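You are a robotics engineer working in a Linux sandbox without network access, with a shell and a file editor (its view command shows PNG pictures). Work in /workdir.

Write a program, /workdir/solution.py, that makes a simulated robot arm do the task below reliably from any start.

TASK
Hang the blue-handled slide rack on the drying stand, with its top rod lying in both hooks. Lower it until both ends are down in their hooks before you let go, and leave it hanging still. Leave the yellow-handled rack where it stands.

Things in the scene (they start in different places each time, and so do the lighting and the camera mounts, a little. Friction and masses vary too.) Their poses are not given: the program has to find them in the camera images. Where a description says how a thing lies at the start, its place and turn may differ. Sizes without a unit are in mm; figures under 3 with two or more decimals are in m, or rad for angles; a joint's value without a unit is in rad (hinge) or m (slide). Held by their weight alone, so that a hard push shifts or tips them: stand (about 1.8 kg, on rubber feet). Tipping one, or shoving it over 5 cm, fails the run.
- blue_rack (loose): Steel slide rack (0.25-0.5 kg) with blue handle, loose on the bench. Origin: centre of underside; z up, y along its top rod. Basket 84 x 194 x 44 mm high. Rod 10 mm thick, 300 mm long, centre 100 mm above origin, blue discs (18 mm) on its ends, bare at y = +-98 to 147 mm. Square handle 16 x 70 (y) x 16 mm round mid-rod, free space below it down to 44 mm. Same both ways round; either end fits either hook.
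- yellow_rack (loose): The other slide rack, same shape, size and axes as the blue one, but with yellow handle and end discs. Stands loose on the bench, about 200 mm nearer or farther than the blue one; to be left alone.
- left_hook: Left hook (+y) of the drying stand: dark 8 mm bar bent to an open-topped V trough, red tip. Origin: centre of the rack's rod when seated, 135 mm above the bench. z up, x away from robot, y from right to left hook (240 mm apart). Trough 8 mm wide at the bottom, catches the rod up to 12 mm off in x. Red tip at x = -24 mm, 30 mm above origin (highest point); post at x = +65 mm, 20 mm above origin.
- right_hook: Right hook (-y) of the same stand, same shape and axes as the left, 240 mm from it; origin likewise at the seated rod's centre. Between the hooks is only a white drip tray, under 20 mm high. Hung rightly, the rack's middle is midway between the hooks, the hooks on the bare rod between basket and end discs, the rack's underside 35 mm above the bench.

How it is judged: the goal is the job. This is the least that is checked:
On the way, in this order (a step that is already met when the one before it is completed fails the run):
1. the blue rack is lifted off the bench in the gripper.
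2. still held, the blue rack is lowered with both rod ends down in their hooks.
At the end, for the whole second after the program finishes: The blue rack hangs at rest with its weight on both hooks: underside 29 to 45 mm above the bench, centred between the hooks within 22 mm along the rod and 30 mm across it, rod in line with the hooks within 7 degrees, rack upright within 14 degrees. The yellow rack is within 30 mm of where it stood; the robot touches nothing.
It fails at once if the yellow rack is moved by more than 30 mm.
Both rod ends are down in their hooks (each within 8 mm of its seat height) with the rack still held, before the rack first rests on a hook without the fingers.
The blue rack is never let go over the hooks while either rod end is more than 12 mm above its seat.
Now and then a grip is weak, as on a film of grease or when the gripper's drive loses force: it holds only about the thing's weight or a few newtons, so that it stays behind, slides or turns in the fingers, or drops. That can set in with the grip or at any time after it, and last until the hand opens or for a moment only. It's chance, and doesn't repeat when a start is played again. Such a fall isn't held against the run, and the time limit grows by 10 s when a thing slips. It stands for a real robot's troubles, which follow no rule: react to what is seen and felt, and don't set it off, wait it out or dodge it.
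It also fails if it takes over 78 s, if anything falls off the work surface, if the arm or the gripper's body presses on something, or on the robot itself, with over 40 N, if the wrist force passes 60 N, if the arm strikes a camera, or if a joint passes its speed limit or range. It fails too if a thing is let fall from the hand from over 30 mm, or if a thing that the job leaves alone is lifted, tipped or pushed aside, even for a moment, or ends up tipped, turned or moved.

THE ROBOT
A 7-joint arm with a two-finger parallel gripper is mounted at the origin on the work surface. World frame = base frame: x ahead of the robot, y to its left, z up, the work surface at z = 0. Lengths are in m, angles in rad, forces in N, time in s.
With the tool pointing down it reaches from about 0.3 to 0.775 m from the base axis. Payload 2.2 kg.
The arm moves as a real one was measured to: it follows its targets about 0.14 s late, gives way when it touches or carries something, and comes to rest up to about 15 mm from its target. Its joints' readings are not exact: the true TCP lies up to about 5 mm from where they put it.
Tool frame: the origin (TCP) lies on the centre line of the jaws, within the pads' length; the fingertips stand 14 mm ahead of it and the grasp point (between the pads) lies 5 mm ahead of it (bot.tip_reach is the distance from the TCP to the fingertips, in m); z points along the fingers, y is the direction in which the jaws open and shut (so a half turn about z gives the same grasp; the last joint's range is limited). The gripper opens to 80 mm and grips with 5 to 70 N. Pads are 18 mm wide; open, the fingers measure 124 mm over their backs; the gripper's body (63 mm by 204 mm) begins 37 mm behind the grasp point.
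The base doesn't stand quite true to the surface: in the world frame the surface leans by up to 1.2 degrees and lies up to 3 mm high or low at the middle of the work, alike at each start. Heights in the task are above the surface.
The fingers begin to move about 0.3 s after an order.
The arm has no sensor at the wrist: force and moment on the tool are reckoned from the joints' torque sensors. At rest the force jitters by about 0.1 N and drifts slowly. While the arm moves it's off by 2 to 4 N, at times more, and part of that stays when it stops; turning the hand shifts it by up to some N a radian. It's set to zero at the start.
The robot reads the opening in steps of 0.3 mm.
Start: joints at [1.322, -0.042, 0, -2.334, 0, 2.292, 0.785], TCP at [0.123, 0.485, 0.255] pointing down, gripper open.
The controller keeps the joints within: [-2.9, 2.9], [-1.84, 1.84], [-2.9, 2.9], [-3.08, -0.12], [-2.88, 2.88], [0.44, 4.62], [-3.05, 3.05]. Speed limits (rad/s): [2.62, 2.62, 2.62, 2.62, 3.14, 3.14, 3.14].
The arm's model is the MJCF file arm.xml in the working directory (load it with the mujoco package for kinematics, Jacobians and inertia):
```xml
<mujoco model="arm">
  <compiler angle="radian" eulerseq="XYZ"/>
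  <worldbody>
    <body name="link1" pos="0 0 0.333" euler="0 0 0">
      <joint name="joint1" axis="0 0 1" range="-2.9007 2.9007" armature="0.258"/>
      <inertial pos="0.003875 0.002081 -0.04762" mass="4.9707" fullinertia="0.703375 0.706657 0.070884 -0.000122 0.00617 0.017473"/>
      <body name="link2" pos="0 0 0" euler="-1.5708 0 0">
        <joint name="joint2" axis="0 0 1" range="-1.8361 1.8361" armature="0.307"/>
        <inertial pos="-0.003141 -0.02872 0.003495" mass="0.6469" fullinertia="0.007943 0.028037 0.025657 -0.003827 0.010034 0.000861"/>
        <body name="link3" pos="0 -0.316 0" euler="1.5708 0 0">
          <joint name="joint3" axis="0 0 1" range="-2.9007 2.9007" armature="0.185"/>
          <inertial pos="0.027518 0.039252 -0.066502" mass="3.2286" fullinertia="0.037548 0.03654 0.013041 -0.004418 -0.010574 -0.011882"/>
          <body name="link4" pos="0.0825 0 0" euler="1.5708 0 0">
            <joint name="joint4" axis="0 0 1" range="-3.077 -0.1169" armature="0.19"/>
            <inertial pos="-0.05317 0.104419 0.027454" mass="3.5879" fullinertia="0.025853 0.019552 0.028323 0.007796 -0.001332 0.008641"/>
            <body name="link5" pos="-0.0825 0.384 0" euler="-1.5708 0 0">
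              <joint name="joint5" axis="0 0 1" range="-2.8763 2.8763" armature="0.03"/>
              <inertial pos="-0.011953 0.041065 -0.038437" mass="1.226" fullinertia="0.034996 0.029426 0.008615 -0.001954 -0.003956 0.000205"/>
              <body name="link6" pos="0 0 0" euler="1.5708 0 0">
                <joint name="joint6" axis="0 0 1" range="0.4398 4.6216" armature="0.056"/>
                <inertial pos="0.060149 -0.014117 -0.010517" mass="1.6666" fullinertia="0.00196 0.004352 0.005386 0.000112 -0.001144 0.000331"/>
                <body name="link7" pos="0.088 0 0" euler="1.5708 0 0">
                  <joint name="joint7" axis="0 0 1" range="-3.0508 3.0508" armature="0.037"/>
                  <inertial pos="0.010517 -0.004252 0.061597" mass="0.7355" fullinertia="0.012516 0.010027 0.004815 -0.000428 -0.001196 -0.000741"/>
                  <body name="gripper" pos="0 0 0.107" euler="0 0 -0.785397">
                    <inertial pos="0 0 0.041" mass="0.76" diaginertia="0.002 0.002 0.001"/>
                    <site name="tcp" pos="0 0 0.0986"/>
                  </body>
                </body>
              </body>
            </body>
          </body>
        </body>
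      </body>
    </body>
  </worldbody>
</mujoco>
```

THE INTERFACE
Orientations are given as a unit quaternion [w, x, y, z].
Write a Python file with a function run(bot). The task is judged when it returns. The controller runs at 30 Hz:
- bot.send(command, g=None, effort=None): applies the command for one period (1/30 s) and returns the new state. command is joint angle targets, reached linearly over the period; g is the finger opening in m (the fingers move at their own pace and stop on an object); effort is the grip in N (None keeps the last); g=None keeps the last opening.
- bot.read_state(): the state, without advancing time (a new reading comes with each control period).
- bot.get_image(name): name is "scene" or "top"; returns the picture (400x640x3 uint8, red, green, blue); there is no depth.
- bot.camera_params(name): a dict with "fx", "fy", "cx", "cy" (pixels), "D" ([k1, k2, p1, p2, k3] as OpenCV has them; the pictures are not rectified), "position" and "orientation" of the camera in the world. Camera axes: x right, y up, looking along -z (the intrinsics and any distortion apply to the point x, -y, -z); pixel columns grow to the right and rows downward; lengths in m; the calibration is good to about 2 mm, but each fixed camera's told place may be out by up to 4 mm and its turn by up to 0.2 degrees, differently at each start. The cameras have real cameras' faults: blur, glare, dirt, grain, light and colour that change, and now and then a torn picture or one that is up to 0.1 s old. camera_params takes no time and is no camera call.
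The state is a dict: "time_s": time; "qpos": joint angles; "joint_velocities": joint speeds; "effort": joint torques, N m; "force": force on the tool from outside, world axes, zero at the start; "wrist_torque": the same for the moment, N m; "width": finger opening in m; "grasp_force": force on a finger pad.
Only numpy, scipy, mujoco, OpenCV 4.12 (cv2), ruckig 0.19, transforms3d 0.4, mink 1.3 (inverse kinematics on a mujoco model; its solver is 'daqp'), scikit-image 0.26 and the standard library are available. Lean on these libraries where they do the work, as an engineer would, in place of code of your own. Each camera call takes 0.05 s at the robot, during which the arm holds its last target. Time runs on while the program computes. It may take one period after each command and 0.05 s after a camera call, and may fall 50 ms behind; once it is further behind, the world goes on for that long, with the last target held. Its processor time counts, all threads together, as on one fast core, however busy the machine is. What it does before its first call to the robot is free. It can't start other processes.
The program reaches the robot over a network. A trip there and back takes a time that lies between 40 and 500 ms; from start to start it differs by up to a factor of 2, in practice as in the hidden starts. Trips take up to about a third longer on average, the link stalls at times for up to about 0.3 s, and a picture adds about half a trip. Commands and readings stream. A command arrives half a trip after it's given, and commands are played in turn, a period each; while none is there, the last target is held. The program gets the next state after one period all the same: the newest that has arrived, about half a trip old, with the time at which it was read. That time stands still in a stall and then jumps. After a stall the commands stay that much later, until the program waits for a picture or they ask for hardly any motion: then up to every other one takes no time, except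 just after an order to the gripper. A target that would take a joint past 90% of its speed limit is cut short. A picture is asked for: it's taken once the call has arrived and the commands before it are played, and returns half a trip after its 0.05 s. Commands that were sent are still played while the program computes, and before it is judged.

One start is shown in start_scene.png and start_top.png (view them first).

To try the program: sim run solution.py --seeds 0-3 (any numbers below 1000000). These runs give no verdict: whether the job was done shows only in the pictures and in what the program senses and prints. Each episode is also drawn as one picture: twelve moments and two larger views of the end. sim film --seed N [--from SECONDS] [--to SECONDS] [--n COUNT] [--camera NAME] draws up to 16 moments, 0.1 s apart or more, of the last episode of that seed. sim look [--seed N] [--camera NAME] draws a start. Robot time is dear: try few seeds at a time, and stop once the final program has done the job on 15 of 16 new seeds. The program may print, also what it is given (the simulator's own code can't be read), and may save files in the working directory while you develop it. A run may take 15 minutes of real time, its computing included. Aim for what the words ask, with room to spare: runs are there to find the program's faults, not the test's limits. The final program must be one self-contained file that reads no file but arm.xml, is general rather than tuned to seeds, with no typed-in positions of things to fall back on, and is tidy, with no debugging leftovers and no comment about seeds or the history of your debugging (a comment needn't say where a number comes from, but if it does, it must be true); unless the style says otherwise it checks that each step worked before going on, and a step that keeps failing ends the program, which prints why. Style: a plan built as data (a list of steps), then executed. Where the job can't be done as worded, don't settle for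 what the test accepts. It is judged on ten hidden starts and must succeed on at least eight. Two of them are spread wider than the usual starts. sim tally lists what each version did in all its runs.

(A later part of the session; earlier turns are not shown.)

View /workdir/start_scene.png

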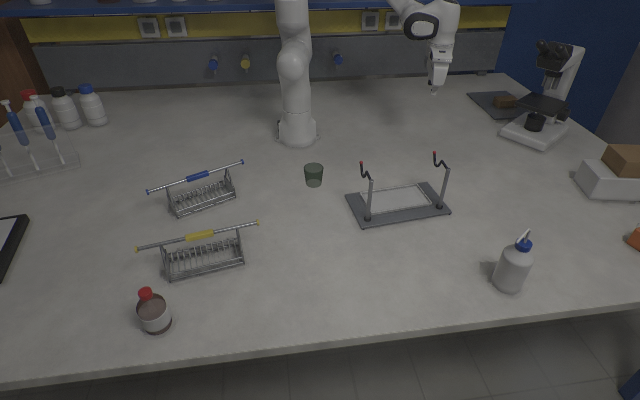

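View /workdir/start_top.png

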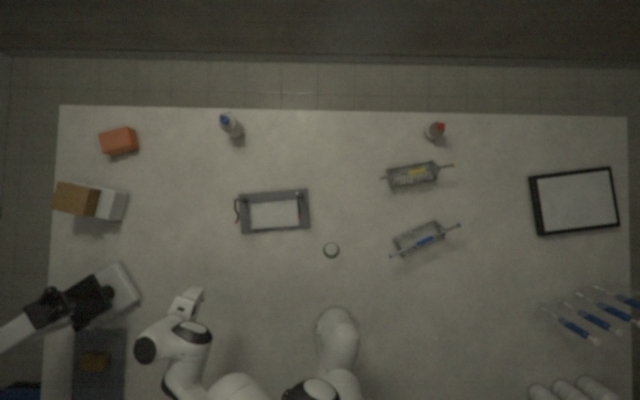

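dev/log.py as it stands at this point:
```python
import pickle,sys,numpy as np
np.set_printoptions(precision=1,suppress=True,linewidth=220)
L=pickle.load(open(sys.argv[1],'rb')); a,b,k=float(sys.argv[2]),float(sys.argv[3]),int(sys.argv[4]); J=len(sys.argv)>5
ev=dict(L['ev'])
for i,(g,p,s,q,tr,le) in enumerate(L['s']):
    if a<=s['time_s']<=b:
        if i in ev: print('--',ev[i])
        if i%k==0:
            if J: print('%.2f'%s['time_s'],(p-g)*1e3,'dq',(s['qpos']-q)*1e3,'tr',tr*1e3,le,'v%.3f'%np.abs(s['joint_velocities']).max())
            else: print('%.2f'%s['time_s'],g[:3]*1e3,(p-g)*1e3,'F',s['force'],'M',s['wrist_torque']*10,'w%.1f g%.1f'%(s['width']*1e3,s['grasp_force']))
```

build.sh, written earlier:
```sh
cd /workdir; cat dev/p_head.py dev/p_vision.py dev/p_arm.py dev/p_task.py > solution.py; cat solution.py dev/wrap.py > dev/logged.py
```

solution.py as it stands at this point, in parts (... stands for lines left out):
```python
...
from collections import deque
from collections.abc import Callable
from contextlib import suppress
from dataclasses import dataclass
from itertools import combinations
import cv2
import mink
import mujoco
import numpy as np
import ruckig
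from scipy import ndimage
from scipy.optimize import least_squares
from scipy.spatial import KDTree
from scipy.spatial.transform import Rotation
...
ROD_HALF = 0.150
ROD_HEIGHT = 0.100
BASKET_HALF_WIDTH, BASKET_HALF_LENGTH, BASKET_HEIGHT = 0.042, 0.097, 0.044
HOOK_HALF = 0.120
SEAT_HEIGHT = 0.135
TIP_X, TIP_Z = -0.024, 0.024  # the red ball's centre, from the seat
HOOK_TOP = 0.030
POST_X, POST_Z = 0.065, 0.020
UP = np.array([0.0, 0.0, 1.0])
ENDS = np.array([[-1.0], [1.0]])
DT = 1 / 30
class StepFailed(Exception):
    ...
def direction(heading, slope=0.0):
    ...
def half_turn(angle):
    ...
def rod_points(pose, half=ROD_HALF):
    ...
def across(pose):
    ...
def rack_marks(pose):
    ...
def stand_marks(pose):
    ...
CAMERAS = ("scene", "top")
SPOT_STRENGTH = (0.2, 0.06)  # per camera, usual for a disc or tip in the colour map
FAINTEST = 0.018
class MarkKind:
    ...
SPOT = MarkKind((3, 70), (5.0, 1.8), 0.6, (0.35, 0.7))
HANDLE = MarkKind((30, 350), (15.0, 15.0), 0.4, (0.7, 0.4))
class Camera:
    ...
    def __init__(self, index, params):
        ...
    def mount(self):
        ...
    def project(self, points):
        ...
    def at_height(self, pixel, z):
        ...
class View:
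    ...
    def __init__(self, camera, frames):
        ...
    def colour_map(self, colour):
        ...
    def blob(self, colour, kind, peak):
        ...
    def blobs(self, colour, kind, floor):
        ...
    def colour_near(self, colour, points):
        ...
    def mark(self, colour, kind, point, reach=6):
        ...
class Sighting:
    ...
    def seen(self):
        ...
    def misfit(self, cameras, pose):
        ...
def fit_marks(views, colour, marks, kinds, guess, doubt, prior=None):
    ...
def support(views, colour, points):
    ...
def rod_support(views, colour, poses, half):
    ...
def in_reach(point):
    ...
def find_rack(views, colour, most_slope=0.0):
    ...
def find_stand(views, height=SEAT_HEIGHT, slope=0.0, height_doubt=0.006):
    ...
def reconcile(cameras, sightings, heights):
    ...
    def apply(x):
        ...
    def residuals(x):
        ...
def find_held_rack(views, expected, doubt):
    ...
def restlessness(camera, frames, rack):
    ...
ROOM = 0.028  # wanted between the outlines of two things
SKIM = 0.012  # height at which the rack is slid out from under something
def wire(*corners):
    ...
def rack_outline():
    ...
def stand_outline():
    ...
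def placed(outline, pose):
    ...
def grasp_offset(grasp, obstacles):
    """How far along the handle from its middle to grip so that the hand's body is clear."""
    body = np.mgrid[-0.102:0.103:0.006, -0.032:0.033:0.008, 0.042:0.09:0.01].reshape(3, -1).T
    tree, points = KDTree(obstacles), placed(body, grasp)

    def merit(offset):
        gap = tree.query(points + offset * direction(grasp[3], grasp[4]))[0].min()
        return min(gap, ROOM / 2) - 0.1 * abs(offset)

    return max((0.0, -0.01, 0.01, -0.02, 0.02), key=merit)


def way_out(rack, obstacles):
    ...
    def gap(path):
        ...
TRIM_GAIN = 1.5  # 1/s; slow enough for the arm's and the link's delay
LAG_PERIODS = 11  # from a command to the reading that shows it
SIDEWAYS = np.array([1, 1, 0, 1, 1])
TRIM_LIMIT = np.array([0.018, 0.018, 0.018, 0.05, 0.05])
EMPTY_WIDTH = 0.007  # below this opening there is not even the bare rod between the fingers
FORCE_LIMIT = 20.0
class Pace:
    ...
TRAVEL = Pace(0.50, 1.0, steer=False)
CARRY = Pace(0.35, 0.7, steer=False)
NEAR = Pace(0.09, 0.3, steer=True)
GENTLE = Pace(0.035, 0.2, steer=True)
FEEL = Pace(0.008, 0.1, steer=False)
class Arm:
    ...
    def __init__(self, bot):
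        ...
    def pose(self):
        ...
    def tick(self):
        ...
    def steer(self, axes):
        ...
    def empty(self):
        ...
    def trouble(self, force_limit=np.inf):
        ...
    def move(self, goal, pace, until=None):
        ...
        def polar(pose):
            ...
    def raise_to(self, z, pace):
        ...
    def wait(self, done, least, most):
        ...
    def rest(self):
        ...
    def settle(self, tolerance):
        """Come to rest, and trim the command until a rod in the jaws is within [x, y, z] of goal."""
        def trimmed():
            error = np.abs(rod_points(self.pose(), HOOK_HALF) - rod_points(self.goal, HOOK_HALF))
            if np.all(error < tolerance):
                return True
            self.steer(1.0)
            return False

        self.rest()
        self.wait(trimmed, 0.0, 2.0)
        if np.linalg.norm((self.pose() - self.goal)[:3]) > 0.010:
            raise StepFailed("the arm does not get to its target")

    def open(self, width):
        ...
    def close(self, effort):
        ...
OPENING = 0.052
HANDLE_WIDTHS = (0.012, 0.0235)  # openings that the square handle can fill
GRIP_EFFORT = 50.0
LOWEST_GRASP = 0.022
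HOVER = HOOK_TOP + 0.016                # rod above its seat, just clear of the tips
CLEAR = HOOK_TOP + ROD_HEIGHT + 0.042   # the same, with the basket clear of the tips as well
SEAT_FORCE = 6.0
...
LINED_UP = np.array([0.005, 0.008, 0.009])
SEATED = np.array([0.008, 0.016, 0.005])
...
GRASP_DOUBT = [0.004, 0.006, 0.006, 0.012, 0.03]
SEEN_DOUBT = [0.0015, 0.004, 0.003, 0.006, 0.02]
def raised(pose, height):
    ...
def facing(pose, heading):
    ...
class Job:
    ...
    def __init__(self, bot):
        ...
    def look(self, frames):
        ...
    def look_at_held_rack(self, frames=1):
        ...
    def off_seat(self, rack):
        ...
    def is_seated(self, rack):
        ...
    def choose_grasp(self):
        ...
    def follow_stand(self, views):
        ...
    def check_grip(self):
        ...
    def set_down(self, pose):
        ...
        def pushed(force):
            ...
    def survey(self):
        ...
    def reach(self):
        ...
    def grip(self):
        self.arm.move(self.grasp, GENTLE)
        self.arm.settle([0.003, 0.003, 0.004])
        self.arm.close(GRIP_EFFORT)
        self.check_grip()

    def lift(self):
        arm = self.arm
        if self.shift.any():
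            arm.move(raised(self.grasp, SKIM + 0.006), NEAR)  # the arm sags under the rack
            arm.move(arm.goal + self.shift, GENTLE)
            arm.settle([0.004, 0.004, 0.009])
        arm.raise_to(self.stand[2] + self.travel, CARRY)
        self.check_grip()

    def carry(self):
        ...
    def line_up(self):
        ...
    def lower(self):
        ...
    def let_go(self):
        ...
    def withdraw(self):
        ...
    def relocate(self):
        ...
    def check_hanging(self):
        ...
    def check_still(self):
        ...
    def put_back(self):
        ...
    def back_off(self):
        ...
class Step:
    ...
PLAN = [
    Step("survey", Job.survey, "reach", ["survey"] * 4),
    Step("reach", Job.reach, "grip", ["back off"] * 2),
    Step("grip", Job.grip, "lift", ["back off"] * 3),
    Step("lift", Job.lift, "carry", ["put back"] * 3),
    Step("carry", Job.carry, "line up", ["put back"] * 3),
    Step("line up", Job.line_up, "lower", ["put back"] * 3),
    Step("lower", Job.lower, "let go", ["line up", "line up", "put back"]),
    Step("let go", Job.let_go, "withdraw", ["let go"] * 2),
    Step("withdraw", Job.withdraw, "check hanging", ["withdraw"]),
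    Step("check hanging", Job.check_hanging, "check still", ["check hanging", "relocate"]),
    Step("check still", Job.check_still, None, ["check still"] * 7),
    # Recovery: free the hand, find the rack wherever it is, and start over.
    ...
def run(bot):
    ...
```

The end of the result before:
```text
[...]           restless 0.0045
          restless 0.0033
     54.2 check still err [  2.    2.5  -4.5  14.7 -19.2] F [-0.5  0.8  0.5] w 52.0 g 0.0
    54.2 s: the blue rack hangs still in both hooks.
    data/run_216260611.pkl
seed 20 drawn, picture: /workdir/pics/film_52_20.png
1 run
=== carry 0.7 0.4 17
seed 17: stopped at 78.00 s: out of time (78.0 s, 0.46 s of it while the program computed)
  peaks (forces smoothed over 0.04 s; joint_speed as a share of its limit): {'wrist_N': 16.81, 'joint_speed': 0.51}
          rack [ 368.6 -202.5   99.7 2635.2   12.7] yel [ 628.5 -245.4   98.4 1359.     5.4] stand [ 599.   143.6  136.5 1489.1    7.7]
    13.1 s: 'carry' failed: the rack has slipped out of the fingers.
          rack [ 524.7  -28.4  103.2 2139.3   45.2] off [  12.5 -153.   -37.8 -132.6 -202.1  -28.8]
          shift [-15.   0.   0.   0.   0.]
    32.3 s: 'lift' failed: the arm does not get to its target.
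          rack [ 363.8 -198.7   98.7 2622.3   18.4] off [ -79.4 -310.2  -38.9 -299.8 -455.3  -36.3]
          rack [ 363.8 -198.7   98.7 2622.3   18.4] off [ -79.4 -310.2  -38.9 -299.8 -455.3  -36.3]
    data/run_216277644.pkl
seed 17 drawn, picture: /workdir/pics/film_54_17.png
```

```bash
cd /workdir; cut -c1-140 data/inj_17.txt; python dev/log.py data/run_216277644.pkl 24 33 6 | cut -c1-130; sim film --seed 17 --from 25 --to 34 --n 8
```

```text
seed 17: stopped at 78.00 s: out of time (78.0 s, 0.46 s of it while the program computed)
  peaks (forces smoothed over 0.04 s; joint_speed as a share of its limit): {'wrist_N': 16.81, 'joint_speed': 0.51}
  printed:
      2.4 survey     err [-0. -0. -0.  0. -0.] F [-0.1 -0.1 -0.1] w 80.6 g 0.0
          rack [ 368.6 -202.5   99.7 2635.2   12.7] yel [ 628.5 -245.4   98.4 1359.     5.4] stand [ 599.   143.6  136.5 1489.1    7.7]
      6.8 reach      err [ -6.4   2.8  28.3   5.8 -16.1] F [-1.5 -0.4  0.9] w 52.0 g 0.0
      9.9 grip       err [ 2.5 -2.1  0.9  7.   5.5] F [-1.5 -1.1  1.6] w 15.4 g 50.0
     11.2 lift       err [  6.   -3.3 -45.8   7.4  12.5] F [-0.5 -0.3 -2.2] w 15.4 g 50.0
     13.1 carry      err [-16.3 -40.3  -2.6 125.5  -4.7] F [0.  0.6 0.8] w 3.8 g 0.0
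    13.1 s: 'carry' failed: the rack has slipped out of the fingers.
     13.1 put back   err [-16.3 -40.3  -2.6 125.5  -4.7] F [0.  0.6 0.8] w 3.8 g 0.0
     16.9 back off   err [  2.4   3.   -5.4  14.  -19.9] F [0.3 0.6 0.9] w 52.0 g 0.0
     19.4 relocate   err [  2.4   3.   -5.4  14.  -19.8] F [-0.4  1.1  0.9] w 52.0 g 0.0
          rack [ 524.7  -28.4  103.2 2139.3   45.2] off [  12.5 -153.   -37.8 -132.6 -202.1  -28.8]
     23.3 reach      err [ 0.9 -0.5 14.4  6.  10.6] F [-1.5 -0.7  1.8] w 52.0 g 0.0
          shift [-15.   0.   0.   0.   0.]
     28.4 grip       err [  0.3  -5.9  -1.2 -11.6  -3.3] F [-6.9 -9.8 12.2] w 15.4 g 49.2
     32.3 lift       err [ -2.4   5.3 -10.8  11.4   6. ] F [ 3.7 -4.3 -4. ] w 15.4 g 49.4
    32.3 s: 'lift' failed: the arm does not get to its target.
     40.0 put back   err [-0.  -0.9 -0.2  4.2 -2.9] F [-0.9  0.1  2. ] w 15.4 g 49.0
     45.5 back off   err [-2.2 -5.4 -1.8 12.4 11. ] F [0.9 1.  0.3] w 52.0 g 0.0
     48.1 relocate   err [-2.2 -5.4 -1.8 12.4 11. ] F [1.3 0.8 0.5] w 52.0 g 0.0
          rack [ 363.8 -198.7   98.7 2622.3   18.4] off [ -79.4 -310.2  -38.9 -299.8 -455.3  -36.3]
     52.4 reach      err [ -5.8   2.7  19.3   3.2 -14. ] F [-0.1  0.   0.8] w 52.0 g 0.0
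     55.4 grip       err [ 1.5 -1.8  1.   3.4  3.9] F [-1.2 -1.   2.1] w 15.4 g 50.0
     56.7 lift       err [  6.3  -1.1 -41.8  10.    8.2] F [ 0.5 -1.4 -1.3] w 15.4 g 50.0
          held: off [ -5.    2.7 159.   -9.4   2.6 156.8] in_hand [ -2.8   3.3  -1.3   1.6 -16.9] seen [1 1 1 1]
     61.1 carry      err [ -4.    0.2 -12.8  16.6   7.8] F [ 1.5  1.3 -2.8] w 15.4 g 50.0
          held: off [ 3.2  0.8 44.6  3.6  0.8 46.1] in_hand [ -3.1   2.7  -1.7   1.9 -16.3] seen [1 1 1 1]
     65.7 line up    err [ 3.7  0.9 -0.2 -1.6  5.7] F [-0.5  0.3 -4.5] w 15.4 g 50.0
          held: off [-1.3 -2.5 -0.1 -1.5 -2.5  0.8] in_hand [ -3.1   2.3  -1.2   1.1 -17.2] seen [1 1 0 1]
     71.2 lower      err [-1.7 -1.9 15.9  1.5  4.5] F [ 1.6 -0.4  1.5] w 15.4 g 50.0
     72.2 let go     err [-1.7 -1.9 15.8  1.5  4.4] F [0.1 0.3 2. ] w 51.3 g 0.0
     75.7 withdraw   err [ -0.2   3.4  -4.9   8.1 -18.9] F [0.2 0.7 0.6] w 52.0 g 0.0
     75.7 check hanging err [ -0.2   3.4  -4.9   8.1 -18.9] F [0.2 0.7 0.6] w 52.0 g 0.0
          rack [ 363.8 -198.7   98.7 2622.3   18.4] off [ -79.4 -310.2  -38.9 -299.8 -455.3  -36.3]
    data/run_216277644.pkl
seed 17 drawn, picture: /workdir/pics/film_54_17.png
1 run
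24.06 [524.7 -28.4 117.3] [ 3.2 -0.2 17.5  6.3  5.2] F [-0.9 -0.2  1.8] M [ 0.4 -5.6  0.1] w52.0 g0.0
24.29 [524.7 -28.4 110.3] [ 3.1 -0.6 18.3  5.6  3.2] F [-6.3 -3.1  9.1] M [-0.8  1.5  1. ] w52.0 g0.0
24.48 [524.7 -28.4 104.3] [ 2.6 -1.  23.   5.  -1.2] F [-5.6 -4.1  7.6] M [-0.4 -0.1 -0.8] w52.0 g0.0
24.68 [524.7 -28.4 103.2] [ 2.5 -1.2 22.5  4.7 -7.6] F [-5.5 -3.5 12. ] M [0.3 0.2 0.1] w52.0 g0.0
24.88 [524.7 -28.4 103.2] [  1.4  -2.1  20.1   3.1 -11.2] F [-7.5 -4.6 12.6] M [-1.7  2.7  1. ] w52.0 g0.0
25.07 [524.7 -28.4 103.2] [-0.4 -3.  16.3  1.2 -9.1] F [-6.5 -4.4 10.5] M [-5.3 -0.5  1.6] w52.0 g0.0
25.27 [524.7 -28.4 103.2] [-1.3 -4.3 13.7 -1.3 -7.3] F [-5.2 -4.4 10.2] M [-4.3  1.1  0.8] w52.0 g0.0
25.47 [524.7 -28.4 103.2] [-1.5 -4.4 13.4 -1.6 -7.1] F [-5.4 -4.3  9.1] M [-5.   2.3  0.9] w52.0 g0.0
25.68 [524.7 -28.4 103.2] [-1.5 -4.4 13.3 -1.6 -7. ] F [-5.7 -4.5  9.5] M [-4.9  1.9  1.1] w52.0 g0.0
25.86 [524.7 -28.4 103.2] [-1.4 -4.4 13.2 -1.6 -7.1] F [-7.3 -5.3 10.6] M [-4.2  2.3  0.9] w52.0 g0.0
26.09 [524.7 -28.4 103.2] [-1.5 -4.4 12.8 -3.5 -6.3] F [-8.8 -6.1 12.5] M [-3.3  3.3  1. ] w52.0 g0.0
26.27 [524.7 -28.4 103.2] [-1.6 -4.3 12.3 -6.  -5.5] F [-10.1  -7.2  12.8] M [-3.8  5.   0.4] w52.0 g0.0
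26.48 [524.7 -28.4 103.2] [ -2.   -4.9   8.8 -11.4  -3.5] F [-0.  -6.7  4.3] M [-9.7 -5.4 -4.4] w52.0 g0.0
26.68 [524.7 -28.4 103.2] [ -2.6  -6.5   4.1 -14.6  -3.3] F [-7.1 -9.1 11. ] M [-8.9  2.9 -1.6] w52.0 g0.0
26.88 [524.7 -28.4 103.2] [ -2.6  -6.8   2.1 -17.4  -3. ] F [-6.4 -9.  12.4] M [-9.   2.3 -2. ] w52.0 g0.0
27.03 [524.7 -28.4 103.2] [ -2.4  -6.8   1.2 -18.8  -3.2] F [ -7.1 -10.   12.2] M [-8.1 -0.5 -3.4] w52.0 g0.0
27.27 [524.7 -28.4 103.2] [ -2.2  -6.8   0.1 -19.5  -3.6] F [-7.4 -9.8 11.4] M [-9.5 -0.7 -2.5] w52.0 g0.0
27.44 [524.7 -28.4 103.2] [ -1.8  -6.8  -0.3 -18.6  -3.5] F [-6.7 -9.6 11. ] M [-10.1   1.3  -2.7] w52.0 g0.0
27.68 [524.7 -28.4 103.2] [ -0.7  -6.4  -0.5 -14.3  -3.7] F [-6.9 -9.5 10.5] M [-10.4  -0.5  -2.7] w52.0 g0.0
27.88 [524.7 -28.4 103.2] [ -0.2  -6.3  -0.9 -11.9  -3.6] F [-7.3 -9.6 11.9] M [-9.6 -2.3 -2.3] w52.0 g0.0
28.09 [524.7 -28.4 103.2] [ -0.2  -6.3  -1.  -11.9  -3.4] F [ -7.1 -10.   11.8] M [-10.3  -2.   -2.9] w37.2 g0.0
28.26 [524.7 -28.4 103.2] [  0.   -6.1  -1.  -11.8  -3.4] F [ -6.7 -10.   11.1] M [-8.2 -1.5 -4.2] w20.5 g0.2
-- lift
28.48 [524.7 -28.4 103.5] [  0.3  -5.9  -1.5 -11.5  -3.3] F [-7.  -9.6 11.7] M [-10.9   0.2  -3.2] w15.4 g49.2
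28.66 [524.7 -28.4 110. ] [  0.3  -5.9  -8.  -11.5  -3.3] F [-7.1 -9.5 11.7] M [-11.3   0.3  -2.9] w15.4 g49.2
28.88 [524.7 -28.4 119.3] [  0.3  -5.9 -17.3 -11.3  -3.4] F [-7.1 -9.8 10.9] M [-12.1   1.4  -2.9] w15.4 g49.2
29.07 [524.7 -28.4 121.2] [  0.6  -5.6 -19.  -10.4  -3.6] F [-2.9 -8.8  4.8] M [-12.5  -1.5  -4.7] w15.4 g49.3
29.28 [523.1 -28.4 121.2] [  2.7  -4.2 -18.7  -7.7  -1.9] F [-2.4 -8.4  0.4] M [-10.9  -3.6  -5.2] w15.4 g49.5
29.29 [516.6 -28.4 121.2] [  9.1  -4.1 -18.7  -7.6  -1.8] F [-2.5 -8.2  0.4] M [-11.2  -3.9  -5. ] w15.4 g49.4
29.64 [510.7 -28.4 121.2] [ 15.5  -3.2 -18.6  -4.8  -1.1] F [-1.4 -9.   1.4] M [-10.3  -4.3  -6.2] w15.4 g49.4
29.88 [509.7 -28.4 121.2] [ 16.5  -3.2 -18.6  -4.3  -1.1] F [-1.  -9.7  1.3] M [-10.6  -5.2  -7.3] w15.4 g49.4
30.08 [509.7 -28.4 121.2] [ 16.3  -3.2 -18.7  -4.7  -0.5] F [ 0.  -9.2  2.8] M [-10.   -9.3  -7.3] w15.4 g49.4
30.29 [509.7 -28.4 121.2] [ 16.   -3.1 -18.9  -5.6   0.8] F [ 1.2 -9.3  3.7] M [-10.1 -12.3  -7.6] w15.4 g49.4
30.45 [509.7 -28.4 121.2] [ 16.   -3.  -18.9  -5.9   1.2] F [ 1.6 -9.2  4. ] M [-10.7 -12.1  -7.6] w15.4 g49.4
30.68 [509.7 -28.4 121.2] [ 16.   -3.  -18.9  -5.9   1.3] F [ 1.8 -9.3  4. ] M [-11.  -12.4  -7.5] w15.4 g49.4
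30.88 [509.7 -28.4 121.2] [ 15.9  -3.  -18.9  -5.8   1.3] F [ 2.6 -9.1  3.1] M [ -9.7 -12.1  -8.5] w15.4 g49.4
31.07 [509.7 -28.4 121.2] [ 14.7  -2.2 -18.9  -2.7   2. ] F [ 4.3 -8.1 -0.1] M [-7.8 -9.2 -9.2] w15.4 g49.4
31.25 [509.7 -28.4 121.2] [ 12.2  -0.3 -18.8   1.5   3.6] F [ 3.4 -5.7 -0.2] M [ -9.3 -11.9  -5.6] w15.4 g49.4
31.48 [509.7 -28.4 121.2] [  8.1   2.5 -18.5   7.1   6.3] F [ 3.4 -4.9 -1.1] M [ -7.1 -12.7  -5.6] w15.4 g49.4
31.69 [509.7 -28.4 121.2] [  4.6   4.5 -18.   10.4   8.4] F [ 4.4 -5.6 -3.4] M [-4.6 -7.6 -8. ] w15.4 g49.5
31.88 [509.7 -28.4 121.2] [  1.8   5.1 -16.7  11.3   8.9] F [ 3.6 -5.3 -2.6] M [ -5.7 -10.1  -6.8] w15.4 g49.4
32.08 [509.7 -28.4 121.2] [ -0.6   5.2 -14.   11.3   7.9] F [ 2.9 -5.2 -3.8] M [-6.8 -8.3 -6. ] w15.4 g49.5
32.27 [509.7 -28.4 121.2] [ -2.    5.3 -11.7  11.4   6.6] F [ 3.5 -4.5 -3.1] M [-8.2 -7.8 -5. ] w15.4 g49.4
-- put back
32.48 [509.7 -28.4 122.8] [ -3.    5.3 -10.9  11.5   5. ] F [ 2.9 -4.6 -2.4] M [-4.4 -8.  -5.9] w15.4 g49.4
32.68 [509.7 -28.4 143.9] [ -3.7   5.4 -30.   11.6   4.1] F [ 2.1 -3.2 -3.2] M [-5.  -5.4 -3.7] w15.4 g49.4
32.88 [509.7 -28.4 192.3] [ -4.1   5.5 -77.1  11.7   5. ] F [ 1.6 -2.4 -4.4] M [-3.3 -2.7 -3.1] w15.4 g49.5
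picture: /workdir/pics/part_1_17.png
```

```bash
cd /workdir; python - <<'E'
s=open('dev/p_geo.py').read().replace("0.042:0.09:0.01","0.032:0.08:0.01");open('dev/p_geo.py','w').write(s)
s=open('dev/p_task.py').read()
s=s.replace('''            arm.settle([0.004, 0.004, 0.009])
''','''            arm.settle([0.005, 0.005, 0.015])
''').replace('''        self.arm.settle([0.003, 0.003, 0.004])
''','''        if self.arm.settle([0.003, 0.003, 0.004]) > 0.010:
            raise StepFailed("the hand does not get to the handle")
''')
open('dev/p_task.py','w').write(s)
s=open('dev/p_arm.py').read()
s=s.replace('''        if np.linalg.norm((self.pose() - self.goal)[:3]) > 0.010:
            raise StepFailed("the arm does not get to its target")
''','''        return np.linalg.norm((self.pose() - self.goal)[:3])
''').replace('''"""Come to rest, and trim the command until a rod in the jaws is within [x, y, z] of goal."""''','''"""Come to rest, and trim the command until a rod in the jaws is within [x, y, z] of goal.

        Returns the distance that is left.
        """''')
open('dev/p_arm.py','w').write(s)
E
sh dev/build.sh; cat solution.py; awk 'length>100' solution.py | wc -l
```

```text
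"""Hang the blue slide rack on the drying stand.

Two fixed cameras find the racks by their coloured handles and end discs and the stand by
its red tips. The job is a list of steps (PLAN). Each step checks its own result; the plan
says where to go on after a failure, and a step that keeps failing ends the program.
"""
from collections import deque
from collections.abc import Callable
from contextlib import suppress
from dataclasses import dataclass
from itertools import combinations

import cv2
import mink
import mujoco
import numpy as np
import ruckig
from scipy import ndimage
from scipy.optimize import least_squares
from scipy.spatial import KDTree
from scipy.spatial.transform import Rotation

# Sizes of the things (m).
ROD_HALF = 0.150
ROD_HEIGHT = 0.100
BASKET_HALF_WIDTH, BASKET_HALF_LENGTH, BASKET_HEIGHT = 0.042, 0.097, 0.044
HOOK_HALF = 0.120
SEAT_HEIGHT = 0.135
TIP_X, TIP_Z = -0.024, 0.024  # the red ball's centre, from the seat
HOOK_TOP = 0.030
POST_X, POST_Z = 0.065, 0.020

UP = np.array([0.0, 0.0, 1.0])
ENDS = np.array([[-1.0], [1.0]])
DT = 1 / 30


class StepFailed(Exception):
    """A step did not have the result it is there for."""


def direction(heading, slope=0.0):
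    """Unit vector(s) with the given heading and rise, both as angles."""
    heading, slope = np.broadcast_arrays(heading, slope)
    return np.stack([np.cos(heading) * np.cos(slope), np.sin(heading) * np.cos(slope),
                     np.sin(slope)], axis=-1)


def half_turn(angle):
    """The angle brought into +-90 degrees: a rod is the same both ways round."""
    return (angle + np.pi / 2) % np.pi - np.pi / 2


# The pose of a rod is [x, y, z, heading, slope]: its middle and its direction.
# The stand's pose is that of a rod seated in its hooks.

def rod_points(pose, half=ROD_HALF):
    """The two points of a rod that lie `half` from its middle."""
    return pose[:3] + ENDS * half * direction(pose[3], pose[4])


def across(pose):
    """The level unit vector square to a rod; for the stand it points from tips to posts."""
    return direction(pose[3] - np.pi / 2)


def rack_marks(pose):
    """The two discs and the handle."""
    return np.vstack([rod_points(pose), pose[:3]])


def stand_marks(pose):
    """The two red tips."""
    return rod_points(pose, HOOK_HALF) + TIP_X * across(pose) + TIP_Z * UP


# ---------------------------------------------------------------- vision

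CAMERAS = ("scene", "top")
SPOT_STRENGTH = (0.2, 0.06)  # per camera, usual for a disc or tip in the colour map
FAINTEST = 0.018


@dataclass(frozen=True)
class MarkKind:
    """How a kind of coloured mark is measured."""
    areas: tuple   # least and most pixels
    shapes: tuple  # most length over width, per camera
    level: float   # its edge is where the colour has fallen to this share of the peak
    errors: tuple  # of its centre, in pixels, per camera


SPOT = MarkKind((3, 70), (5.0, 1.8), 0.6, (0.35, 0.7))
HANDLE = MarkKind((30, 350), (15.0, 15.0), 0.4, (0.7, 0.4))


class Camera:
    """A calibrated camera, in OpenCV's axes."""

    def __init__(self, index, params):
        self.index = index  # in CAMERAS
        self.K = np.array([[params["fx"], 0, params["cx"]],
                           [0, params["fy"], params["cy"]], [0, 0, 1.0]])
        self.D = np.asarray(params["D"], float)
        self.position = np.asarray(params["position"], float)
        turn = Rotation.from_quat(np.roll(params["orientation"], -1))
        self.R = turn.as_matrix() @ np.diag([1.0, -1.0, -1.0])
        self.trim = np.zeros(6)  # shift and turn of the mount against its told pose

    def mount(self):
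        return self.position + self.trim[:3], cv2.Rodrigues(self.trim[3:])[0] @ self.R

    def project(self, points):
        position, R = self.mount()
        local = (np.reshape(points, (-1, 3)) - position) @ R
        pixels = cv2.projectPoints(local, np.zeros(3), np.zeros(3), self.K, self.D)[0]
        return pixels.reshape(np.shape(points)[:-1] + (2,))

    def at_height(self, pixel, z):
        """The point(s) at height z that are seen at a pixel."""
        position, R = self.mount()
        flat = cv2.undistortPoints(np.reshape(pixel, (1, 1, 2)).astype(float), self.K, self.D)
        ray = R @ np.append(flat.ravel(), 1.0)
        return position + np.multiply.outer((z - position[2]) / ray[2], ray)


class View:
    """One camera's picture, as maps of how much each colour stands out from its surroundings."""

    def __init__(self, camera, frames):
        self.camera = camera
        frames = np.asarray(frames, np.float32)
        if len(frames) == 3:  # the median of three drops a torn picture
            image = frames.sum(0) - frames.max(0) - frames.min(0)
        else:
            image = frames.mean(0)
        rows, columns = image.shape[:2]
        self.bench = np.s_[rows // 3:2 * rows // 3:2, columns // 4:3 * columns // 4:2]
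        self.image = cv2.GaussianBlur(image / np.median(image[self.bench], axis=(0, 1)), (0, 0), 0.8)
        self.maps = {}

    def colour_map(self, colour):
        if colour not in self.maps:
            r, g, b = cv2.split(self.image)
            excess = {"red": r - g, "yellow": g - b,
                      "blue": b - (r + g) / 2}[colour]
            chroma = excess / ((r + g + b) / 3 + 0.3)
            smooth = cv2.GaussianBlur(chroma, (0, 0), 1.0)
            ground = cv2.morphologyEx(smooth, cv2.MORPH_OPEN, np.ones((13, 13), np.uint8))
            contrast = smooth - cv2.blur(ground, (5, 5))
            grain = np.percentile(contrast[self.bench], 85)
            self.maps[colour] = contrast - grain
        return self.maps[colour]

    def blob(self, colour, kind, peak):
        """The centre of the patch around a peak (column, row); NaN if its shape doesn't fit."""
        full = self.colour_map(colour)
        left, top = np.maximum(np.asarray(peak) - 24, 0)
        patch = full[top:peak[1] + 25, left:peak[0] + 25]
        weight = np.minimum(patch / full[peak[1], peak[0]] - kind.level, 0.25)  # glare is uneven
        labels = ndimage.label(weight > 0)[0]
        mask = labels == labels[peak[1] - top, peak[0] - left]
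        m = cv2.moments(weight * mask)
        narrow, wide = np.linalg.eigvalsh([[m["mu20"], m["mu11"]], [m["mu11"], m["mu02"]]])
        if (not kind.areas[0] <= mask.sum() <= kind.areas[1]
                or wide > kind.shapes[self.camera.index] ** 2 * narrow):
            return np.full(2, np.nan)
        return np.array([left + m["m10"] / m["m00"], top + m["m01"] / m["m00"]])

    def blobs(self, colour, kind, floor):
        """The centres of all marks of a kind that are stronger than floor."""
        full = self.colour_map(colour)
        rows, columns = np.nonzero((full >= cv2.dilate(full, np.ones((7, 7)))) & (full > floor))
        found = []
        for i in np.argsort(-full[rows, columns])[:300]:
            centre = self.blob(colour, kind, (columns[i], rows[i]))
            if np.isfinite(centre[0]) and all(np.hypot(*(centre - c)) > 3 for c in found):
                found.append(centre)
        return found

    def colour_near(self, colour, points):
        """How much of the colour is seen close to each of the points."""
        pixels = self.camera.project(points)
        spread = cv2.GaussianBlur(cv2.dilate(self.colour_map(colour), np.ones((3, 3))), (0, 0), 1.5)
        return ndimage.map_coordinates(spread, [pixels[..., 1], pixels[..., 0]], order=1)

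    def mark(self, colour, kind, point, reach=6):
        """The pixel of the mark that is expected at a point, or NaN if it isn't seen there."""
        full = self.colour_map(colour)
        expected = self.camera.project(point)
        corner = np.rint(expected).astype(int) - reach
        if np.all(corner >= 0) and np.all(corner + 2 * reach < full.shape[::-1]):
            window = full[corner[1]:, corner[0]:][:2 * reach + 1, :2 * reach + 1]
            nearness = cv2.getGaussianKernel(2 * reach + 1, 3.0)
            peaks = np.where(window >= cv2.dilate(window, np.ones((3, 3))), window, 0)
            peak = cv2.minMaxLoc(peaks * (nearness @ nearness.T))[3]
            if window[peak[::-1]] > FAINTEST:
                centre = self.blob(colour, kind, corner + peak)
                if np.hypot(*(centre - expected)) <= reach + 1:
                    return centre
        return np.full(2, np.nan)


@dataclass
class Sighting:
    """A thing's pose and the pixels [camera, mark] it rests on; NaN for marks not seen."""
    pose: np.ndarray
    marks: Callable  # from a pose to the marks' places
    kinds: list
    pixels: np.ndarray = None

    @property
    def seen(self):
        return ~np.isnan(self.pixels[..., 0])

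    def misfit(self, cameras, pose):
        """Where the marks would be seen less where they are, in units of the pixel error."""
        points = self.marks(pose)
        error = np.array([camera.project(points) for camera in cameras]) - self.pixels
        usual = np.transpose([kind.errors for kind in self.kinds])
        return np.nan_to_num(error / usual[..., None]).ravel()


def fit_marks(views, colour, marks, kinds, guess, doubt, prior=None):
    """Refine a guessed pose on the marks seen near where it puts them.

    What they leave open is taken from `prior` (else the guess), which is good to about
    `doubt`: [across, along, up, heading, slope].
    """
    cameras = [view.camera for view in views]
    prior = guess if prior is None else prior
    weights = np.eye(5)
    weights[:2, :2] = across(prior)[:2], direction(prior[3])[:2]
    weights /= np.array(doubt)[:, None]
    sighting = Sighting(guess, marks, kinds)
    for _ in range(2):
        sighting.pixels = np.array([[view.mark(colour, kind, point)
                                     for kind, point in zip(kinds, marks(sighting.pose))]
                                    for view in views])
        sighting.pose = least_squares(
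            lambda pose: np.append(sighting.misfit(cameras, pose), weights @ (pose - prior)),
            sighting.pose, x_scale=0.01, loss="soft_l1", f_scale=2.0, ftol=1e-4).x
    return sighting


def support(views, colour, points):
    """For each point, 0..1 per view for how surely a spot of the colour is there, summed."""
    return sum(np.tanh(view.colour_near(colour, points).clip(0) / usual)
               for view, usual in zip(views, SPOT_STRENGTH))


def rod_support(views, colour, poses, half):
    """How well each of many rod poses puts the points `half` from its middle on the colour."""
    reach = half * direction(poses[:, 3], poses[:, 4])
    return support(views, colour, np.stack([poses[:, :3] - reach, poses[:, :3] + reach])).sum(0)


def in_reach(point):
    return 0.2 < np.hypot(point[0], point[1]) < 0.87 and point[0] > 0.15


def find_rack(views, colour, most_slope=0.0):
    """Find a rack that is not in the hand: its handle in both views, then its discs around it."""
    scene, top = views
    cameras = [view.camera for view in views]
    heights = np.arange(0.0, 0.22, 0.002)
    slide, heading, slope = np.mgrid[-0.012:0.013:0.006, 0:np.pi:0.025,
                                     -most_slope:most_slope + 0.01:0.06].reshape(3, -1)
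    around = np.column_stack([slide[:, None] * direction(heading, slope), heading, slope])
    top_handles = top.blobs(colour, HANDLE, 0.05)
    best, best_score = None, 0.0
    for pixel in scene.blobs(colour, HANDLE, 0.06):
        ray = scene.camera.at_height(pixel, heights)
        trace = top.camera.project(ray)
        sight = (ray[1] - ray[0]) / np.linalg.norm(ray[1] - ray[0])
        end_on = np.abs(direction(heading, slope) @ sight) > 0.97  # the handle would pass for discs
        for other in top_handles:
            gaps = np.linalg.norm(trace - other, axis=1)
            middle = ray[gaps.argmin()]
            if gaps.min() > 9 or not in_reach(middle):
                continue
            poses = around + [*middle, 0, 0]
            scores = sum(rod_support(views, colour, poses, half) for half in (0.03, ROD_HALF))
            scores -= 2 * np.abs(slope) + 10 * end_on
            guess = poses[scores.argmax()]
            rack = fit_marks(views, colour, rack_marks, [SPOT, SPOT, HANDLE],
                             guess, [0.01, 0.01, 0.01, 0.1, 0.025], prior=guess * [1, 1, 1, 1, 0])
            score = scores.max() + rack.seen.sum() / 2 - np.abs(rack.misfit(cameras, rack.pose)).mean()
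            if rack.seen[:, :2].sum() >= 2 and score > best_score:
                best, best_score = rack, score
    if best is None:
        raise StepFailed(f"the {colour} rack is not in sight")
    return best


def find_stand(views, height=SEAT_HEIGHT, slope=0.0, height_doubt=0.006):
    """Find the pair of red spots that lie as the hooks' tips do, for seats at about a height."""
    spots = [view.camera.at_height(pixel, height + TIP_Z)
             for view, usual in zip(views, SPOT_STRENGTH)
             for pixel in view.blobs("red", SPOT, 0.3 * usual)]
    spots = np.array([spot for spot in spots if in_reach(spot)]).reshape(-1, 3)
    spans = spots[None] - spots[:, None]  # [right, left]
    misfit = np.abs(np.linalg.norm(spans, axis=2) - 2 * HOOK_HALF)
    possible = (spans[..., 1] > 0) & (misfit < 0.02)
    if not possible.any():
        raise StepFailed("the hooks' red tips are not in sight")
    sure = support(views, "red", spots)
    scores = np.where(possible, np.outer(sure, sure) * (1 - 20 * misfit), -1)
    right, left = np.unravel_index(scores.argmax(), scores.shape)
    span = spans[right, left]
    guess = np.array([*(spots[right] + span / 2), np.arctan2(span[1], span[0]), slope])
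    guess[:3] -= TIP_X * across(guess) + TIP_Z * UP
    stand = fit_marks(views, "red", stand_marks, [SPOT] * 2, guess,
                      [0.02, 0.02, height_doubt, 0.1, 2.5 * height_doubt])
    if stand.seen.sum() < 2 or not stand.seen.any(axis=0).all():
        raise StepFailed("the hooks' red tips are not clear")
    return stand


def reconcile(cameras, sightings, heights):
    """Trim the camera mounts and the poses so that both views agree on things on one bench.

    The unknowns are both mounts' trims, the bench's height and lean, and the poses.
    """
    middle = np.mean([sighting.pose[:2] for sighting in sightings], axis=0)
    doubt = np.array(([0.0025] * 3 + [0.002] * 3) * 2 + [0.003, 0.012, 0.012])

    def apply(x):
        for camera, trim in zip(cameras, x[:12].reshape(2, 6)):
            camera.trim = trim.copy()
        for sighting, pose in zip(sightings, x[15:].reshape(-1, 5)):
            sighting.pose = pose.copy()

    def residuals(x):
        apply(x)
        parts = [x[:15] / doubt]
        for sighting, height in zip(sightings, heights):
            ends = rod_points(sighting.pose)
            bench = x[12] + (ends[:, :2] - middle) @ x[13:15]
            parts += [sighting.misfit(cameras, sighting.pose), (ends[:, 2] - bench - height) / 0.001]
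        return np.concatenate(parts)

    start = np.concatenate([np.zeros(15)] + [sighting.pose for sighting in sightings])
< truncated lines 344-515 >
            return "the rack has slipped out of the fingers"
        if np.linalg.norm(self.state["force"]) > force_limit:
            return "the tool has run into something"
        return None

    def move(self, goal, pace, until=None):
        """Move along an arc about the base; stop early on `until()`, and on trouble.

        Returns whether `until` stopped it.
        """
        def polar(pose):
            return [np.hypot(pose[0], pose[1]), np.arctan2(pose[1], pose[0]), *pose[2:]]

        scale = np.array([1, 1.8, 1, 3.2, 2])  # per metre: radius, bearing, height, heading, slope
        generator, plan, out = ruckig.Ruckig(5, DT), ruckig.InputParameter(5), ruckig.OutputParameter(5)
        plan.current_position, plan.target_position = polar(self.goal), polar(goal)
        plan.max_velocity = pace.speed * scale
        plan.max_acceleration = pace.acceleration * scale
        plan.max_jerk = 6 * pace.acceleration * scale
        plan.synchronization = ruckig.Synchronization.Phase
        allowed = max(FORCE_LIMIT, np.linalg.norm(self.state["force"]) + 5)
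        result, trouble, stopped = ruckig.Result.Working, None, False
        while result == ruckig.Result.Working:
            result = generator.update(plan, out)
            out.pass_to_input(plan)
            radius, bearing, *rest = out.new_position
            self.goal = np.array([radius * np.cos(bearing), radius * np.sin(bearing), *rest])
            if pace.steer:
                self.steer(SIDEWAYS)
            elif pace.speed > NEAR.speed:
                self.trim *= 0.95  # it holds only near where it was learnt
            self.tick()
            if not stopped:
                trouble = self.trouble(allowed)
                stopped = bool(trouble or (until and until()))
                if stopped:
                    plan.control_interface = ruckig.ControlInterface.Velocity
                    plan.max_acceleration, plan.max_jerk = 2 * scale, 20 * scale
        if trouble:
            raise StepFailed(trouble)
        return stopped

    def raise_to(self, z, pace):
        self.move(np.array([*self.goal[:2], max(z, self.goal[2]), *self.goal[3:]]), pace)

    def wait(self, done, least, most):
        """Hold the target until done() is true of three fresh readings in a row."""
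        start, waited, count = self.state["time_s"], 0.0, 0
        while count < 3 and waited < most:
            self.tick()
            if self.trouble():
                raise StepFailed(self.trouble())
            if self.fresh:
                waited = self.state["time_s"] - start
                count = count + 1 if waited >= least and done() else 0
        return count == 3

    def rest(self):
        self.wait(lambda: np.abs(self.state["joint_velocities"]).max() < 0.012, 0.4, 1.5)

    def settle(self, tolerance):
        """Come to rest, and trim the command until a rod in the jaws is within [x, y, z] of goal.

        Returns the distance that is left.
        """
        def trimmed():
            error = np.abs(rod_points(self.pose(), HOOK_HALF) - rod_points(self.goal, HOOK_HALF))
            if np.all(error < tolerance):
                return True
            self.steer(1.0)
            return False

        self.rest()
        self.wait(trimmed, 0.0, 2.0)
        return np.linalg.norm((self.pose() - self.goal)[:3])

    def open(self, width):
        self.holding = False
        self.opening = width
        if not self.wait(lambda: abs(self.state["width"] - width) < 0.003, 0.0, 3.0):
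            raise StepFailed("the fingers do not open")

    def close(self, effort):
        self.opening, self.effort = 0.0, effort
        self.wait(lambda: self.state["grasp_force"] > 0.7 * effort, 0.5, 2.0)
        self.holding = True


# ---------------------------------------------------------------- the job

OPENING = 0.052
HANDLE_WIDTHS = (0.012, 0.0235)  # openings that the square handle can fill
GRIP_EFFORT = 50.0
LOWEST_GRASP = 0.022
HOVER = HOOK_TOP + 0.016                # rod above its seat, just clear of the tips
CLEAR = HOOK_TOP + ROD_HEIGHT + 0.042   # the same, with the basket clear of the tips as well
SEAT_FORCE = 6.0

# Limits on a rod end's offset from where it should be: [across, along, up].
LINED_UP = np.array([0.005, 0.008, 0.009])
SEATED = np.array([0.008, 0.016, 0.005])

# How well a held rack's pose is known from the hand's, before and after it has been seen there.
GRASP_DOUBT = [0.004, 0.006, 0.006, 0.012, 0.03]
SEEN_DOUBT = [0.0015, 0.004, 0.003, 0.006, 0.02]


def raised(pose, height):
    return pose + np.array([0, 0, height, 0, 0])


def facing(pose, heading):
    """The same rod, counted the way round that lies closest to a heading."""
    turn = half_turn(pose[3] - heading)
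    return np.array([*pose[:3], heading + turn, pose[4] * np.sign(np.cos(pose[3] - heading - turn))])


class Job:
    """What is known of the scene, and the steps that work on it."""

    def __init__(self, bot):
        self.bot = bot
        self.arm = Arm(bot)
        self.lookout = self.arm.goal.copy()  # the start pose keeps the arm out of the cameras' way
        self.cameras = [Camera(i, bot.camera_params(name)) for i, name in enumerate(CAMERAS)]
        self.rack = self.yellow = self.stand = None
        self.disturbed = False  # whether things may have been knocked since the survey
        self.grasp = None       # tool pose in which the rack is gripped
        self.home = None        # tool pose that sets it down where it first stood
        self.shift = None       # see way_out
        self.travel = None      # how high above the seats the rod is taken to the stand
        self.in_hand = None     # at the stand: the rod's pose as seen less the tool's as read
        self.doubt = None       # how far in_hand may be off

    # What the steps share.

    def look(self, frames):
        pictures = [[self.bot.get_image(name) for name in CAMERAS] for _ in range(frames)]
        self.arm.tick()
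        return [View(camera, own) for camera, own in zip(self.cameras, zip(*pictures))]

    def look_at_held_rack(self, frames=1):
        """Measure how the rack sits in the hand, and return its pose."""
        views = self.look(frames)
        if self.arm.trouble():
            raise StepFailed(self.arm.trouble())
        tool = self.arm.pose()
        try:
            rack = find_held_rack(views, tool + self.in_hand, self.doubt).pose
        except StepFailed:
            if frames > 1:
                raise
            return self.look_at_held_rack(3)
        self.in_hand, self.doubt = rack - tool, SEEN_DOUBT
        return rack

    def off_seat(self, rack):
        """How far each end of the rod is from its hook's seat: [end, (across, along, up)]."""
        ends = rod_points(facing(rack, self.stand[3]), HOOK_HALF)
        axes = np.array([across(self.stand), direction(self.stand[3]), UP])
        return (ends - rod_points(self.stand, HOOK_HALF)) @ axes.T

    def is_seated(self, rack):
        return np.all(np.abs(self.off_seat(rack)) < SEATED)

    def choose_grasp(self):
        """Plan where to grip the rack and how to get it clear of what stands around it."""
        obstacles = placed(stand_outline(), self.stand)
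        if self.yellow is not None:
            obstacles = np.vstack([obstacles, placed(rack_outline(), self.yellow)])
        # Take the way round that needs the least turn to the stand, if the last joint allows it.
        bearing = np.arctan2(self.rack[1], self.rack[0])
        self.grasp = facing(self.rack, min(self.stand[3], bearing + np.radians(120)))
        self.grasp[2] = max(self.grasp[2], LOWEST_GRASP)
        offset = grasp_offset(self.grasp, obstacles)
        self.grasp[:3] += offset * direction(self.grasp[3], self.grasp[4])
        self.in_hand = np.append(-offset * direction(self.stand[3]), [0, 0])
        self.doubt = GRASP_DOUBT
        if self.is_seated(self.rack):
            self.shift, self.travel = np.zeros(5), HOVER + 0.01
        else:
            self.shift, self.travel = np.append(way_out(self.rack, obstacles), [0, 0]), CLEAR
        if self.home is None:
            self.home = self.grasp + self.shift

    def follow_stand(self, views):
        """Take the stand's new place if it has been knocked."""
        with suppress(StepFailed):  # the rack may hide a tip
            stand = find_stand(views, self.stand[2], self.stand[4], height_doubt=0.001).pose
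            if 0.004 < np.abs(self.off_seat(stand)).max() < 0.08:
                self.stand = stand

    def check_grip(self):
        if not HANDLE_WIDTHS[0] < self.arm.state["width"] < HANDLE_WIDTHS[1]:
            raise StepFailed("the fingers are not on the handle")
        if self.arm.state["grasp_force"] < 0.5 * GRIP_EFFORT:
            raise StepFailed("the grip is weak")

    def set_down(self, pose):
        """Lower the rack from rest to a tool pose, and on until its support pushes back."""
        arm = self.arm
        free = arm.state["force"][2]

        def pushed(force):
            return lambda: arm.state["force"][2] - free > force

        arm.move(raised(pose, 0.002), GENTLE, until=pushed(1.5 * SEAT_FORCE))
        if not pushed(1.5 * SEAT_FORCE)():
            arm.move(raised(pose, -0.016), FEEL, until=pushed(SEAT_FORCE))
        arm.rest()

    # The steps.

    def survey(self):
        views = self.look(3)
        things, heights = [find_rack(views, "blue"), find_stand(views)], [ROD_HEIGHT, SEAT_HEIGHT]
        with suppress(StepFailed):  # the job can be done without having found the yellow rack
            things.append(find_rack(views, "yellow"))
            heights.append(ROD_HEIGHT)
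        reconcile(self.cameras, things, heights)
        self.rack, self.stand = things[0].pose, things[1].pose
        self.yellow = things[2].pose if len(things) > 2 else None

    def reach(self):
        self.choose_grasp()
        self.arm.opening = OPENING
        over_hooks = self.stand[2] + HOOK_TOP + 0.06
        self.arm.move(raised(self.grasp, max(0.06, over_hooks - self.grasp[2])), TRAVEL)
        self.arm.move(raised(self.grasp, 0.035), NEAR)

    def grip(self):
        self.arm.move(self.grasp, GENTLE)
        if self.arm.settle([0.003, 0.003, 0.004]) > 0.010:
            raise StepFailed("the hand does not get to the handle")
        self.arm.close(GRIP_EFFORT)
        self.check_grip()

    def lift(self):
        arm = self.arm
        if self.shift.any():
            arm.move(raised(self.grasp, SKIM + 0.006), NEAR)  # the arm sags under the rack
            arm.move(arm.goal + self.shift, GENTLE)
            arm.settle([0.005, 0.005, 0.015])
        arm.raise_to(self.stand[2] + self.travel, CARRY)
        self.check_grip()

    def carry(self):
        self.arm.move(raised(self.stand, self.travel), CARRY)
        self.arm.rest()
        if self.disturbed:
            self.follow_stand(self.look(1))
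        self.look_at_held_rack()

    def line_up(self):
        for _ in range(3):
            self.arm.move(raised(self.stand, HOVER) - self.in_hand, NEAR)
            self.arm.settle(0.8 * LINED_UP[[0, 0, 2]])
            if np.all(np.abs(self.off_seat(self.look_at_held_rack()) - HOVER * UP) < LINED_UP):
                return
        raise StepFailed("the rod does not line up over the hooks")

    def lower(self):
        self.set_down(self.stand - self.in_hand)
        if not (self.is_seated(self.look_at_held_rack()) or self.is_seated(self.look_at_held_rack(3))):
            raise StepFailed("the rod is not down in both hooks")

    def let_go(self):
        self.arm.open(OPENING)

    def withdraw(self):
        self.arm.raise_to(self.lookout[2], CARRY)
        self.arm.move(self.lookout, TRAVEL)
        self.arm.rest()

    def relocate(self):
        views = self.look(3)
        self.rack = find_rack(views, "blue", most_slope=0.72).pose
        self.follow_stand(views)
        self.disturbed = True

    def check_hanging(self):
        self.relocate()
        if not self.is_seated(self.rack):
            raise StepFailed("the rack does not hang in both hooks")

    def check_still(self):
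        """The hanging basket must look as steady as a patch of the bench with things on it."""
        frames = [self.bot.get_image(CAMERAS[0]) for _ in range(4)]
        self.arm.tick()
        steady = self.home if self.yellow is None else self.yellow
        hanging, standing = (restlessness(self.cameras[0], frames, pose) for pose in (self.rack, steady))
        if hanging > 2 * standing + 0.002:
            raise StepFailed("the rack is still swinging")

    def put_back(self):
        """Set the rack down where it first stood, if it is still in the fingers."""
        arm = self.arm
        if arm.empty:
            return
        if np.linalg.norm((arm.goal - self.home)[:2]) > 0.02:
            arm.raise_to(self.stand[2] + CLEAR, CARRY)
            arm.move(raised(self.home, arm.goal[2] - self.home[2]), CARRY)
        arm.move(raised(self.home, min(0.04, arm.goal[2] - self.home[2])), NEAR)
        arm.rest()
        self.set_down(self.home)

    def back_off(self):
        self.let_go()
        self.withdraw()


@dataclass(frozen=True)
class Step:
    name: str
    action: Callable
    then: str | None  # the next step; None ends the job
    fallbacks: list   # the step to go to after its first, second, ... failure


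PLAN = [
    Step("survey", Job.survey, "reach", ["survey"] * 4),
    Step("reach", Job.reach, "grip", ["back off"] * 2),
    Step("grip", Job.grip, "lift", ["back off"] * 3),
    Step("lift", Job.lift, "carry", ["put back"] * 3),
    Step("carry", Job.carry, "line up", ["put back"] * 3),
    Step("line up", Job.line_up, "lower", ["put back"] * 3),
    Step("lower", Job.lower, "let go", ["line up", "line up", "put back"]),
    Step("let go", Job.let_go, "withdraw", ["let go"] * 2),
    Step("withdraw", Job.withdraw, "check hanging", ["withdraw"]),
    Step("check hanging", Job.check_hanging, "check still", ["check hanging", "relocate"]),
    Step("check still", Job.check_still, None, ["check still"] * 7),
    # Recovery: free the hand, find the rack wherever it is, and start over.
    Step("put back", Job.put_back, "back off", ["put back"] * 3),
    Step("back off", Job.back_off, "relocate", ["back off"] * 2),
    Step("relocate", Job.relocate, "reach", ["relocate"] * 3),
]


def run(bot):
    job = Job(bot)
    steps = {step.name: step for step in PLAN}
    fallbacks = {step.name: iter(step.fallbacks) for step in PLAN}
    name = PLAN[0].name
    while name:
        step = steps[name]
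        try:
            step.action(job)
            name = step.then
        except StepFailed as reason:
            print(f"{job.arm.state['time_s']:.1f} s: '{step.name}' failed: {reason}.")
            name = next(fallbacks[step.name], None)
            if name is None:
                print(f"Giving up: '{step.name}' keeps failing.")
                return
    print(f"{job.arm.state['time_s']:.1f} s: the blue rack hangs still in both hooks.")
8
```

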